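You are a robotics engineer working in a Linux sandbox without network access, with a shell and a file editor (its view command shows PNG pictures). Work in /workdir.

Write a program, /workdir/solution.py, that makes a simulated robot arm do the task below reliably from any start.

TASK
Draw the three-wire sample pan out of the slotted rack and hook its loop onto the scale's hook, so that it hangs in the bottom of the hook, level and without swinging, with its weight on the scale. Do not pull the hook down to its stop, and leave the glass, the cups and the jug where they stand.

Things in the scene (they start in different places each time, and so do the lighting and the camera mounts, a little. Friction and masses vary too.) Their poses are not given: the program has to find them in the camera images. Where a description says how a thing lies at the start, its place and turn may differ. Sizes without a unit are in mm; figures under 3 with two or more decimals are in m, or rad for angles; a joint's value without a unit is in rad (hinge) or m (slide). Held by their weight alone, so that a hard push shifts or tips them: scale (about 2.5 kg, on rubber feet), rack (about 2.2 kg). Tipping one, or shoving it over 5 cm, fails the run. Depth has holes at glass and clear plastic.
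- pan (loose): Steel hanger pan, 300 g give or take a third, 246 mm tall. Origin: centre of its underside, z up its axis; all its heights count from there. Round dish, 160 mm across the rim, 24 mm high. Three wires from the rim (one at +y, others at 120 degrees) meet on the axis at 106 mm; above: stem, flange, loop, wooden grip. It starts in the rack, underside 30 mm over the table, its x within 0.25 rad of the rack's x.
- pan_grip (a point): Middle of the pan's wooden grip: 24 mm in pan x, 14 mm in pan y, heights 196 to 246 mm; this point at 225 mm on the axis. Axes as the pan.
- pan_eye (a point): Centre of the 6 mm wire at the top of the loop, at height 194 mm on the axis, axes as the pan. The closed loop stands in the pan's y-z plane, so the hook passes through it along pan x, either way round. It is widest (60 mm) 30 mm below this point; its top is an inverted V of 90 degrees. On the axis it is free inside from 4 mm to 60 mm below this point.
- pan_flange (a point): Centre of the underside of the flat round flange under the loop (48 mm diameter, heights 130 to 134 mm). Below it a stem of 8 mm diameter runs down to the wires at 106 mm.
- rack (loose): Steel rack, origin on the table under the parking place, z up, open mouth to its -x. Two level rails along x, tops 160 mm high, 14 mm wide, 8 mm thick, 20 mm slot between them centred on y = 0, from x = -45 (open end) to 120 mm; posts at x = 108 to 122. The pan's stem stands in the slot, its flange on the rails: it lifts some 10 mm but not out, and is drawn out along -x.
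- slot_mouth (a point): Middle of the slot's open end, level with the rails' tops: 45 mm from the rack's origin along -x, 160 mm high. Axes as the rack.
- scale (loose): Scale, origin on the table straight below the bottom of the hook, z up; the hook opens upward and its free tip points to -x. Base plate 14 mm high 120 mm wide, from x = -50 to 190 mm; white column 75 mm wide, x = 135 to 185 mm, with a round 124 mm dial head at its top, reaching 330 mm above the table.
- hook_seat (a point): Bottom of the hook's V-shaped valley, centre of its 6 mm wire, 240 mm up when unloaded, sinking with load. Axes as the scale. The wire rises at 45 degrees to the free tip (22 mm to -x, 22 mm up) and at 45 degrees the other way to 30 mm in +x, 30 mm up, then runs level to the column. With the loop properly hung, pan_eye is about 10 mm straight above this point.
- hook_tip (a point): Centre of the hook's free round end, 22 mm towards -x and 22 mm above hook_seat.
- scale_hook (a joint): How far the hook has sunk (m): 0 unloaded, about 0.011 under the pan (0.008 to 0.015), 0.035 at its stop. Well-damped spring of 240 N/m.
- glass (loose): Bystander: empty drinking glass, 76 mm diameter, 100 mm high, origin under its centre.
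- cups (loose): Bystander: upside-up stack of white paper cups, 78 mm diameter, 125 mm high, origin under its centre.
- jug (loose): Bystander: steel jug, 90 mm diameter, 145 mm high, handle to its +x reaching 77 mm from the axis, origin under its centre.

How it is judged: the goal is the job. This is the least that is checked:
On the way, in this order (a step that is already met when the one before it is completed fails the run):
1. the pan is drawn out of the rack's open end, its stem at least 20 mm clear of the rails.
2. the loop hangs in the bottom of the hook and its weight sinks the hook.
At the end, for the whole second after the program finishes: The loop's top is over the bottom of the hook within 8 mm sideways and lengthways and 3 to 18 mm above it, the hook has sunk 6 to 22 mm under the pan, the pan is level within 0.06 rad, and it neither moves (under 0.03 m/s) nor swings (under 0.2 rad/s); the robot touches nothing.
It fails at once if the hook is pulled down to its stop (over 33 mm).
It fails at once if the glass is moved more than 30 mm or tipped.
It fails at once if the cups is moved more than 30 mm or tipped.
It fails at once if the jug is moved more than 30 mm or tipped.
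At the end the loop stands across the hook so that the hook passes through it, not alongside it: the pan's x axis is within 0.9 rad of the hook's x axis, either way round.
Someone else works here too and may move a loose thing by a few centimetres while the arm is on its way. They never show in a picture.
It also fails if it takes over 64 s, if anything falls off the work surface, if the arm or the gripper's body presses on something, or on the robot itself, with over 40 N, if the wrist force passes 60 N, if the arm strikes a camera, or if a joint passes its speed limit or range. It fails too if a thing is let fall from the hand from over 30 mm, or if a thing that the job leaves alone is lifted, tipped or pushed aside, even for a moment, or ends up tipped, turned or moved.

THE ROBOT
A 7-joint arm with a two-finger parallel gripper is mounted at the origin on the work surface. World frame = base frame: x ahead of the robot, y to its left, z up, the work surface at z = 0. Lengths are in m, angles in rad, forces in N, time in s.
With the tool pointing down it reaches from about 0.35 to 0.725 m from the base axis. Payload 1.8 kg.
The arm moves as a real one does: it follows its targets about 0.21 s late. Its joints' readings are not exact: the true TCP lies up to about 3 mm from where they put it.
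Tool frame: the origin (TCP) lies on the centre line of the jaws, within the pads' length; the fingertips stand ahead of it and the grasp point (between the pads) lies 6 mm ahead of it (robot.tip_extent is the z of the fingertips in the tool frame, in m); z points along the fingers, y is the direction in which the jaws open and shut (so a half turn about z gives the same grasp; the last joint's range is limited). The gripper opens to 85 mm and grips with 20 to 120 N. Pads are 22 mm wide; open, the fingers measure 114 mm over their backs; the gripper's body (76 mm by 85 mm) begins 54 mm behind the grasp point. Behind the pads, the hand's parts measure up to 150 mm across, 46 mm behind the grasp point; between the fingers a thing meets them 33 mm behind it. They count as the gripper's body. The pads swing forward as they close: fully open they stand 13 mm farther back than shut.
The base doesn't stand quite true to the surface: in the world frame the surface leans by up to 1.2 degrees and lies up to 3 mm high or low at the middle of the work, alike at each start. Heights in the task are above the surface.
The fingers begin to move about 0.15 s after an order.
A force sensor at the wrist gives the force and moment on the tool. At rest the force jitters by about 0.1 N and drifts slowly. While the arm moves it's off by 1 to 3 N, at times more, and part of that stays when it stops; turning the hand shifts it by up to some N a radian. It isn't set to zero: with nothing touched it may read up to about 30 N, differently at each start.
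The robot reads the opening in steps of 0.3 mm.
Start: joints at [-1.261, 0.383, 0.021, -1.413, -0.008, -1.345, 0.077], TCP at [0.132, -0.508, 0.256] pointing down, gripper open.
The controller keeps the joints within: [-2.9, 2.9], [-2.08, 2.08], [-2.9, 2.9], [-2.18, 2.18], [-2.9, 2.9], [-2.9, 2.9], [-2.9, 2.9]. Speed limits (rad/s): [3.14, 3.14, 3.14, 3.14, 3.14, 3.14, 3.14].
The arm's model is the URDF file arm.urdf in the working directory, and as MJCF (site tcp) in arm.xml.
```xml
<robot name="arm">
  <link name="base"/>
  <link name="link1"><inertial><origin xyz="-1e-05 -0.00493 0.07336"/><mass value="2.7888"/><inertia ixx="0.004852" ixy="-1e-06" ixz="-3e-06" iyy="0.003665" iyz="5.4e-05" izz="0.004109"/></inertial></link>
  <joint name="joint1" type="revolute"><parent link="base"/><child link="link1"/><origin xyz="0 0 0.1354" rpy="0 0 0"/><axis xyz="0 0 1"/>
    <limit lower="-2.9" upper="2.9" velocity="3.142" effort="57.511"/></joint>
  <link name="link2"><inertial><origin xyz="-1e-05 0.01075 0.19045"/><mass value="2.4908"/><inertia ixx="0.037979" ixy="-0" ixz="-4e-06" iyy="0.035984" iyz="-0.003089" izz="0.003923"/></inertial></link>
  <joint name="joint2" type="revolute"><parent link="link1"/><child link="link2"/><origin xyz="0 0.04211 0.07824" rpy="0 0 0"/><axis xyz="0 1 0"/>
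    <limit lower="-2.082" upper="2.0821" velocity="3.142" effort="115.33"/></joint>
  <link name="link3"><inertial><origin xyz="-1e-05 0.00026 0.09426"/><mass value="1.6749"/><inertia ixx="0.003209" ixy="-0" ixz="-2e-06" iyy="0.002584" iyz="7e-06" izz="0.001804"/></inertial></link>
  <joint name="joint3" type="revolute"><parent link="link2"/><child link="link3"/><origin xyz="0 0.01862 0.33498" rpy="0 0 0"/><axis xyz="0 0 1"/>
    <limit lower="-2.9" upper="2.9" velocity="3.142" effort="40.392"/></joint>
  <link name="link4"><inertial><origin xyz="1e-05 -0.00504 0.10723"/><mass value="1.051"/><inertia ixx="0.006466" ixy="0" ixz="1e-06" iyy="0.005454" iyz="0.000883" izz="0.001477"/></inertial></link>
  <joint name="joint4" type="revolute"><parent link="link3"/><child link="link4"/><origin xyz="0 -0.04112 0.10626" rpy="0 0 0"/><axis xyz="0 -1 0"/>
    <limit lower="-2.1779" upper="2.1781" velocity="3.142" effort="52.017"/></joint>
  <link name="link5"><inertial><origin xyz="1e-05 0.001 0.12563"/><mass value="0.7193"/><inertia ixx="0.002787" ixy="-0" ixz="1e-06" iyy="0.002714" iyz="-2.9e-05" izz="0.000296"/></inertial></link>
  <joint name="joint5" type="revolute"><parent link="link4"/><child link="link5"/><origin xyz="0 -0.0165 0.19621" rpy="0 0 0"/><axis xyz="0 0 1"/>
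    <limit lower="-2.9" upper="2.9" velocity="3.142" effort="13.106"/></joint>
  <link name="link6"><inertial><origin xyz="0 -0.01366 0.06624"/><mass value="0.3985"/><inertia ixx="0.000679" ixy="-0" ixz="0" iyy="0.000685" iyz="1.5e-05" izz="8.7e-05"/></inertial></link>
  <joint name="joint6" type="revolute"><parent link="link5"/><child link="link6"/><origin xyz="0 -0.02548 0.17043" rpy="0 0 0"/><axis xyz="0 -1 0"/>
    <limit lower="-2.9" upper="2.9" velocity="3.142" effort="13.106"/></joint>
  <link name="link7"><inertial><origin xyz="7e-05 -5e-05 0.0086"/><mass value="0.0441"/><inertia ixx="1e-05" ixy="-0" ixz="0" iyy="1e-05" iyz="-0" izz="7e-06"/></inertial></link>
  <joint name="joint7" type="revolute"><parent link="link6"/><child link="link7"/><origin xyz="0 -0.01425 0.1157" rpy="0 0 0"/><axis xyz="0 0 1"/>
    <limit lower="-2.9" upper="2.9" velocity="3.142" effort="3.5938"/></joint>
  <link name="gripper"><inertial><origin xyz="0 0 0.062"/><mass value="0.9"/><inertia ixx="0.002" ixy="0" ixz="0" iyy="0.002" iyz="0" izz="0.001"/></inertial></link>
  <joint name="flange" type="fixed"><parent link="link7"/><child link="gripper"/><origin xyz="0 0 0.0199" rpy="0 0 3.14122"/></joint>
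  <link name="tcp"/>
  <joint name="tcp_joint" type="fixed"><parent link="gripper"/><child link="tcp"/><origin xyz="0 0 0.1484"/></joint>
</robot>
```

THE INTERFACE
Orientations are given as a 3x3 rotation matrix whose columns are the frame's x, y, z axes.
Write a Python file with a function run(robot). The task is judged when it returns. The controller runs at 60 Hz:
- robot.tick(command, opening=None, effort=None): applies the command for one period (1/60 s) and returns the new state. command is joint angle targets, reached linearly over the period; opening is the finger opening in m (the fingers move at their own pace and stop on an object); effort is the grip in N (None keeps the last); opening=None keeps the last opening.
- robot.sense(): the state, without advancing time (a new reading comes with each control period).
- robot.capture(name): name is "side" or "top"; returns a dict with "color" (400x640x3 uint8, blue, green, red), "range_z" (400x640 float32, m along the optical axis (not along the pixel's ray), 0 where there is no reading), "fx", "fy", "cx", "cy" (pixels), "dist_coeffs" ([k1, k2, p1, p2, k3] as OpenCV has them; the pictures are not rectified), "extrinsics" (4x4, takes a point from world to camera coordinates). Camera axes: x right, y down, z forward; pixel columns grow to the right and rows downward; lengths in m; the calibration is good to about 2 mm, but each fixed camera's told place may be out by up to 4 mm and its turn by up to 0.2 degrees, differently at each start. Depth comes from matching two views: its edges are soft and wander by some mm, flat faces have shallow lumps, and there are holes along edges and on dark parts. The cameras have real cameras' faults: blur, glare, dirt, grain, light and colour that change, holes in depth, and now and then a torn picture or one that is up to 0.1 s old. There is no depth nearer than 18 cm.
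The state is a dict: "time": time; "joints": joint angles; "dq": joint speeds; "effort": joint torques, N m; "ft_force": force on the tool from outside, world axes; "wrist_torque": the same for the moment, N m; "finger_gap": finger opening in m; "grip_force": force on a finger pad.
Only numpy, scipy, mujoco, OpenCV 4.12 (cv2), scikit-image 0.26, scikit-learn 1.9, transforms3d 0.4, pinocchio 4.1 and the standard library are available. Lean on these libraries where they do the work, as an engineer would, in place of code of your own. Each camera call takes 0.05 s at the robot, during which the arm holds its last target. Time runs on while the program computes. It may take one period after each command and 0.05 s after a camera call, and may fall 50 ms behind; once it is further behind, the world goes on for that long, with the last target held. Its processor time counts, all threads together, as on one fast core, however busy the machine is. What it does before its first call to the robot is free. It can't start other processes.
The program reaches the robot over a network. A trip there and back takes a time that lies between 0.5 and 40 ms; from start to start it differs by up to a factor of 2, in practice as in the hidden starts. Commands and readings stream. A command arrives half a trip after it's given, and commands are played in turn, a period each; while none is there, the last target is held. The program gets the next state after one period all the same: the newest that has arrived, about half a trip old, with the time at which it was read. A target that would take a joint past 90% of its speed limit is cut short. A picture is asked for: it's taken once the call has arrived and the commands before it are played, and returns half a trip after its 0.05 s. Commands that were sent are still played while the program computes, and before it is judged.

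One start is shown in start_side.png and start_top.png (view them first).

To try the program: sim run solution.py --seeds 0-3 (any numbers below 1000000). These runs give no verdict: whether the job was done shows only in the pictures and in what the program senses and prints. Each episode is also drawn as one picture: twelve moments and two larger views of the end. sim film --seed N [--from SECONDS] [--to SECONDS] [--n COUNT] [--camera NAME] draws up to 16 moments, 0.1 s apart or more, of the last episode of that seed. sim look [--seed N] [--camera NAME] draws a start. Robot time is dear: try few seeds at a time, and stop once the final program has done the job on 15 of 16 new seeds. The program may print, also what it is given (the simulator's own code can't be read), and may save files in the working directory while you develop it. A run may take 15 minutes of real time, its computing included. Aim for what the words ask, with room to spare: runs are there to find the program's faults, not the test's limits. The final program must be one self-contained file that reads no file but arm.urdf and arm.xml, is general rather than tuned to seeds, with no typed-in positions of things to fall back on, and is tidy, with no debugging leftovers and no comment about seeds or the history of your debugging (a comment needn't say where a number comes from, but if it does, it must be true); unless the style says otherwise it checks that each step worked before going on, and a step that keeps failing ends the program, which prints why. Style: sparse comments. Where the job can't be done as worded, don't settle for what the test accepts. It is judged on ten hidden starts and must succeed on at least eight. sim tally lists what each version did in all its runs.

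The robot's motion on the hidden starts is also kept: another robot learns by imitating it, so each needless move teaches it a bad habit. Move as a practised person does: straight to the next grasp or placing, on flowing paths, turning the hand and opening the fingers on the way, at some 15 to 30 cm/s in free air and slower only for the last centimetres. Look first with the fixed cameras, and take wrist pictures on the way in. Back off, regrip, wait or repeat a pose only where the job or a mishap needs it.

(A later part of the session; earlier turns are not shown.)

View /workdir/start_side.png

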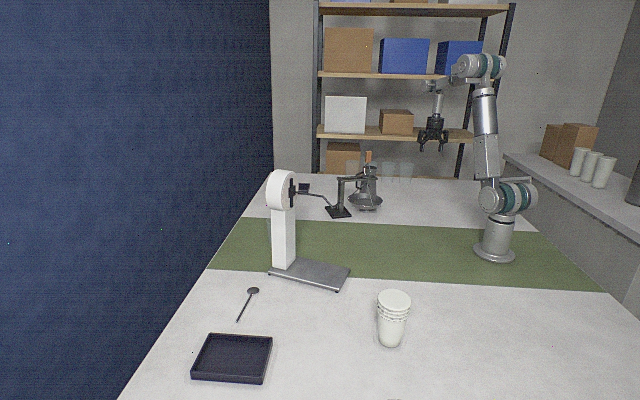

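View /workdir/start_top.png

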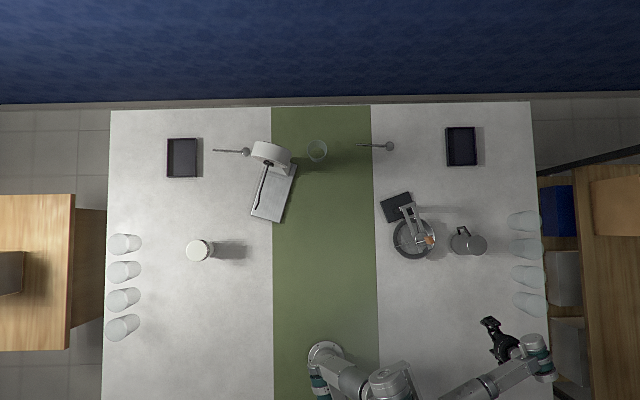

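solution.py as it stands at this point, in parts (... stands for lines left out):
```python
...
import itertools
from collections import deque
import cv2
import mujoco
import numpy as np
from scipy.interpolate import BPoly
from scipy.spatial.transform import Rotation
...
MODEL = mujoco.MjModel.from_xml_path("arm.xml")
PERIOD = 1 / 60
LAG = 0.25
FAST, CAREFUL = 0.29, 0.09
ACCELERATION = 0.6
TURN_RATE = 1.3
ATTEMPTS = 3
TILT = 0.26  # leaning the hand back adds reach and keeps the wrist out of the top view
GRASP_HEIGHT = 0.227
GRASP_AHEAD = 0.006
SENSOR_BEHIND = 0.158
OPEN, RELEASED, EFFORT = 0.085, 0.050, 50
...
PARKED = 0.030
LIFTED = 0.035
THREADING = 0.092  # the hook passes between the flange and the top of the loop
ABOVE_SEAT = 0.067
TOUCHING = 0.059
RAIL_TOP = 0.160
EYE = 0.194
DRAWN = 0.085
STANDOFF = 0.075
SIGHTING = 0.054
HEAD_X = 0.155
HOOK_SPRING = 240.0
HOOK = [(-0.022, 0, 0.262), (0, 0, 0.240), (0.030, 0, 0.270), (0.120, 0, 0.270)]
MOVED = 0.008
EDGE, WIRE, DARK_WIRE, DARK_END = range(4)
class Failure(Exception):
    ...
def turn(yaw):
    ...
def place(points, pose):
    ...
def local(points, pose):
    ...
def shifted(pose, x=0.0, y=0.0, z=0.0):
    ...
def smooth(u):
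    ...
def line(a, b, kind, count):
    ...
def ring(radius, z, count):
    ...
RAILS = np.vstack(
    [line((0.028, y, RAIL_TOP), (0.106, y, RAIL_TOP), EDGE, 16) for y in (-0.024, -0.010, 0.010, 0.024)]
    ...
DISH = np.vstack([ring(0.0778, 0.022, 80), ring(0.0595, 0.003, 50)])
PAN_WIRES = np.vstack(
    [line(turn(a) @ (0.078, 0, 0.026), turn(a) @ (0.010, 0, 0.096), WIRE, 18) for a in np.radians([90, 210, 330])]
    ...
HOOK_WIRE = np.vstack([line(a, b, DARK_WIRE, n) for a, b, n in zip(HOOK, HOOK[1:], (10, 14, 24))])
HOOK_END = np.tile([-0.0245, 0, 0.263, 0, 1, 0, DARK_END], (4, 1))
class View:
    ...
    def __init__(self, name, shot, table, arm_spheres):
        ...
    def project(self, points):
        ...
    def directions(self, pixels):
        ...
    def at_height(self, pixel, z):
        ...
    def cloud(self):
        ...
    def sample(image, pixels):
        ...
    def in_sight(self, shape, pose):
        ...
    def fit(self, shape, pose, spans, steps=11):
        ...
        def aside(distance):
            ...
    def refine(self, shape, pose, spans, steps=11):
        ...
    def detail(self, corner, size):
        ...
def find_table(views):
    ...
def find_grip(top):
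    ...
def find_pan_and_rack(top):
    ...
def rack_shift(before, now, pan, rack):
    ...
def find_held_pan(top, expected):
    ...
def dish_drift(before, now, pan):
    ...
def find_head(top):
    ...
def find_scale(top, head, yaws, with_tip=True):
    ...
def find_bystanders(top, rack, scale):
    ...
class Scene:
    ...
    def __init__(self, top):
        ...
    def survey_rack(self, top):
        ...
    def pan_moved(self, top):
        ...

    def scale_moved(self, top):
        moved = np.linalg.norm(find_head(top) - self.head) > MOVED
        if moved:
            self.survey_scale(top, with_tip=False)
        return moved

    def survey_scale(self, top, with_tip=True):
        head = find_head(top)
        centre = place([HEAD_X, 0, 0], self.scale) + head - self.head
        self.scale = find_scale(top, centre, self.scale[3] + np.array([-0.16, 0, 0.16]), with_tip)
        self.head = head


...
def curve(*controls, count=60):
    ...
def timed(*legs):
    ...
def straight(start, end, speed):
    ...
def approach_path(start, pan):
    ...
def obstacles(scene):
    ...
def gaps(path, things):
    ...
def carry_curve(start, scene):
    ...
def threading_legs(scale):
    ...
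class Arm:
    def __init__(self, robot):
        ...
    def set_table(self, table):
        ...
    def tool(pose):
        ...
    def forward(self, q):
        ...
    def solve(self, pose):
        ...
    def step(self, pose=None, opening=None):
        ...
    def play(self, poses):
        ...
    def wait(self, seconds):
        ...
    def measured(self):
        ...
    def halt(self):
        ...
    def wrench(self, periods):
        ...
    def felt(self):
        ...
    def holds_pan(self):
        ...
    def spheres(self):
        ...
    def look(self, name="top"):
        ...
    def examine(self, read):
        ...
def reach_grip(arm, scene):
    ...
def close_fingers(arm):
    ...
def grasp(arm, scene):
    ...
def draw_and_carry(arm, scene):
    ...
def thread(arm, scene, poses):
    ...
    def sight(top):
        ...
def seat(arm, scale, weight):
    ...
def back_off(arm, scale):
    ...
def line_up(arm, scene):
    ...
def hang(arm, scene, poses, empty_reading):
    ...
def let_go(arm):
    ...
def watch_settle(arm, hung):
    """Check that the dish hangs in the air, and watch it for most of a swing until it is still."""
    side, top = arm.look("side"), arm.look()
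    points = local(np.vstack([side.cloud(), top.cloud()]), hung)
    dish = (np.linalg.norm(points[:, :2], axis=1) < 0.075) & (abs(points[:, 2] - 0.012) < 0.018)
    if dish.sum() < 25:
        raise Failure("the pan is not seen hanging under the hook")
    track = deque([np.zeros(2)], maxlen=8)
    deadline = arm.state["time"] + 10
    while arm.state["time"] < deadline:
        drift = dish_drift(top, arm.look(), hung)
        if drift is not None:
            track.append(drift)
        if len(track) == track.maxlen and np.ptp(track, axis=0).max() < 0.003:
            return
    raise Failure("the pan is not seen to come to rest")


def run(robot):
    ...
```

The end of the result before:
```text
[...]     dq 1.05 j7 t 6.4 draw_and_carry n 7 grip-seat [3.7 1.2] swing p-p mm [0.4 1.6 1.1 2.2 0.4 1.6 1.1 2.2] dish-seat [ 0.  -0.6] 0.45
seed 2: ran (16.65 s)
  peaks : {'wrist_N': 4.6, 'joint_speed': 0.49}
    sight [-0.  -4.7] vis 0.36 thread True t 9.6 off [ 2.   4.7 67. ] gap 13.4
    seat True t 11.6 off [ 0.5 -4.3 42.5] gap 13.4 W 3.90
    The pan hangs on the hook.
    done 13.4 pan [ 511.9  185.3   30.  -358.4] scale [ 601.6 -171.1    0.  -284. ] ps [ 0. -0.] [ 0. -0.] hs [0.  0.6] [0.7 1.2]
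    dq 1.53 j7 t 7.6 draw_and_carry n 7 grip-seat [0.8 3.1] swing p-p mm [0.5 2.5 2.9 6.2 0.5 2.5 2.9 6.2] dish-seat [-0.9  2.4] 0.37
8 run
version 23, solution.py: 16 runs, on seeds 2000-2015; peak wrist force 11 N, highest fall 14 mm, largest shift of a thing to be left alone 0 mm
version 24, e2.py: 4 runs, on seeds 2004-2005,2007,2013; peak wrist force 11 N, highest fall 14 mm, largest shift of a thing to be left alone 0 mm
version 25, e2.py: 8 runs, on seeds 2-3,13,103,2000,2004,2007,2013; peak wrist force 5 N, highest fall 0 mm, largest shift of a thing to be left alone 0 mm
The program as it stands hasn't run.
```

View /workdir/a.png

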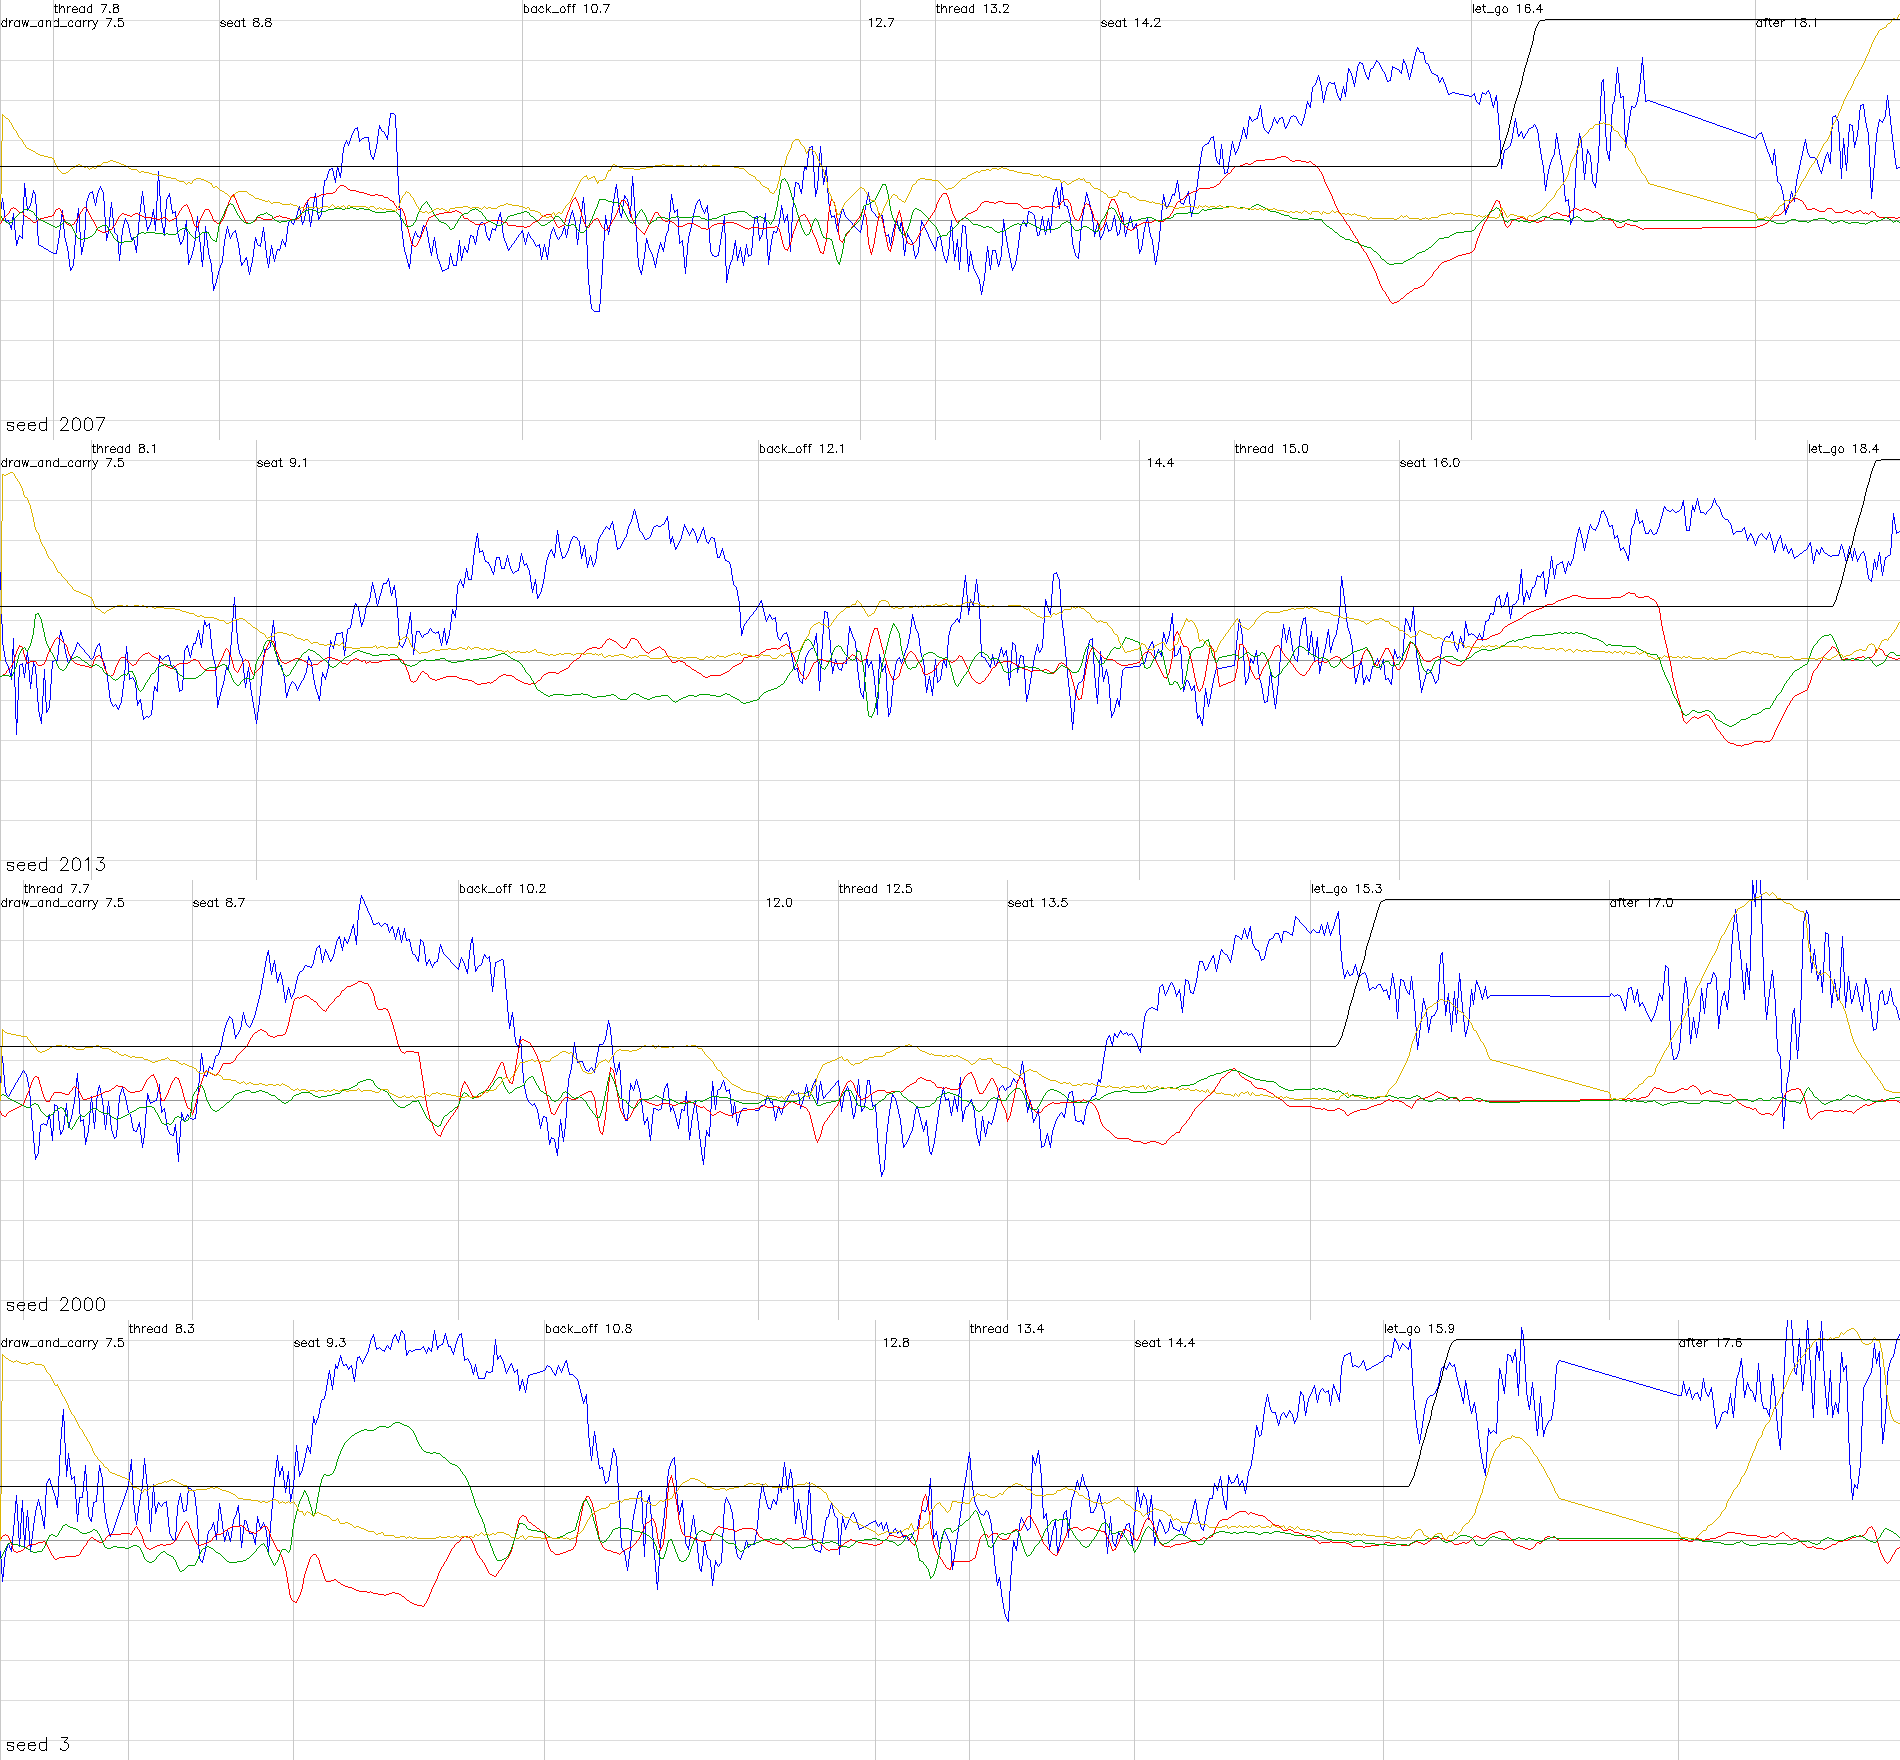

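```bash
cd /workdir; python - <<'E'
t=open('solution.py').read()
def rep(a,b):
    global t
    assert t.count(a)==1,a
    t=t.replace(a,b)
rep("self.survey_scale(top, with_tip=False)","self.survey_scale(top)")
rep('''    def survey_scale(self, top, with_tip=True):
''','''    def survey_scale(self, top):
        """With the pan under it the tip is unclear, so the shift along the hook is taken from the head."""
''')
rep("np.array([-0.16, 0, 0.16]), with_tip)","np.array([-0.16, 0, 0.16]), with_tip=False)")
rep("max() < 0.003:","max() < 0.0025:")
open('solution.py','w').write(t)
E
sim run solution.py --seeds 3000-3015 > fin.txt; grep -vE "printed|drawn" fin.txt | sed "s|(forces.*limit)||"; sim tally | tail -2
python - <<'E'
import re,cv2,numpy as np
F=re.findall(r'picture: (\S+)',open('/workdir/fin.txt').read())
R=[]
for f in F:
    im=cv2.imread(f);c=cv2.resize(im[780:1050,760:1030],None,fx=1.7,fy=1.7,interpolation=cv2.INTER_CUBIC);cv2.putText(c,f[-8:-4],(5,20),0,.7,(0,255,255),2);R.append(c)
cv2.imwrite('/workdir/a.png',np.vstack([np.hstack(R[i*4:i*4+4]) for i in range(4)]))
E
```

View /workdir/a.png

```text
seed 3000: ran (14.25 s)
  peaks : {'wrist_N': 3.11, 'joint_speed': 0.43}
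    The pan hangs on the hook.
seed 3001: ran (13.41 s)
  peaks : {'wrist_N': 4.37, 'joint_speed': 0.32}
    The pan hangs on the hook.
seed 3002: ran (14.04 s)
  peaks : {'wrist_N': 3.63, 'joint_speed': 0.38}
    The pan hangs on the hook.
seed 3003: ran (15.02 s)
  peaks : {'wrist_N': 4.35, 'joint_speed': 0.4}
    The pan hangs on the hook.
seed 3004: ran (14.84 s)
  peaks : {'wrist_N': 3.95, 'joint_speed': 0.58}
    The pan hangs on the hook.
seed 3005: ran (12.96 s)
  peaks : {'wrist_N': 3.22, 'joint_speed': 0.41}
    The pan hangs on the hook.
seed 3006: ran (13.15 s)
  peaks : {'wrist_N': 4.48, 'joint_speed': 0.51}
    The pan hangs on the hook.
seed 3007: ran (14.45 s)
  peaks : {'wrist_N': 3.08, 'joint_speed': 0.26}
    The pan hangs on the hook.
seed 3008: ran (15.57 s)
  peaks : {'wrist_N': 4.56, 'joint_speed': 0.49}
    The pan hangs on the hook.
seed 3009: ran (21.26 s)
  peaks : {'wrist_N': 4.41, 'joint_speed': 0.29}; upsets: ['scale was moved 21 mm at 11.0 s']
    The pan hangs on the hook.
seed 3010: ran (13.77 s)
  peaks : {'wrist_N': 7.84, 'joint_speed': 0.44}; upsets: ['scale was moved 18 mm at 9.9 s']
    The pan hangs on the hook.
seed 3011: ran (19.46 s)
  peaks : {'wrist_N': 3.79, 'joint_speed': 0.29}; upsets: ['scale was moved 27 mm at 9.9 s']
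    The pan hangs on the hook.
seed 3012: ran (13.63 s)
  peaks : {'wrist_N': 4.0, 'joint_speed': 0.45}
    The pan hangs on the hook.
seed 3013: ran (13.65 s)
  peaks : {'wrist_N': 3.56, 'joint_speed': 0.28}
    The pan hangs on the hook.
seed 3014: ran (13.57 s)
  peaks : {'wrist_N': 3.89, 'joint_speed': 0.36}
    The pan hangs on the hook.
seed 3015: ran (14.8 s)
  peaks : {'wrist_N': 3.57, 'joint_speed': 0.36}
    The pan hangs on the hook.
16 run
version 25, e2.py: 8 runs, on seeds 2-3,13,103,2000,2004,2007,2013; peak wrist force 5 N, highest fall 0 mm, largest shift of a thing to be left alone 0 mm
version 26, solution.py as it stands: 16 runs, on seeds 3000-3015; peak wrist force 8 N, highest fall 19 mm, largest shift of a thing to be left alone 0 mm
```

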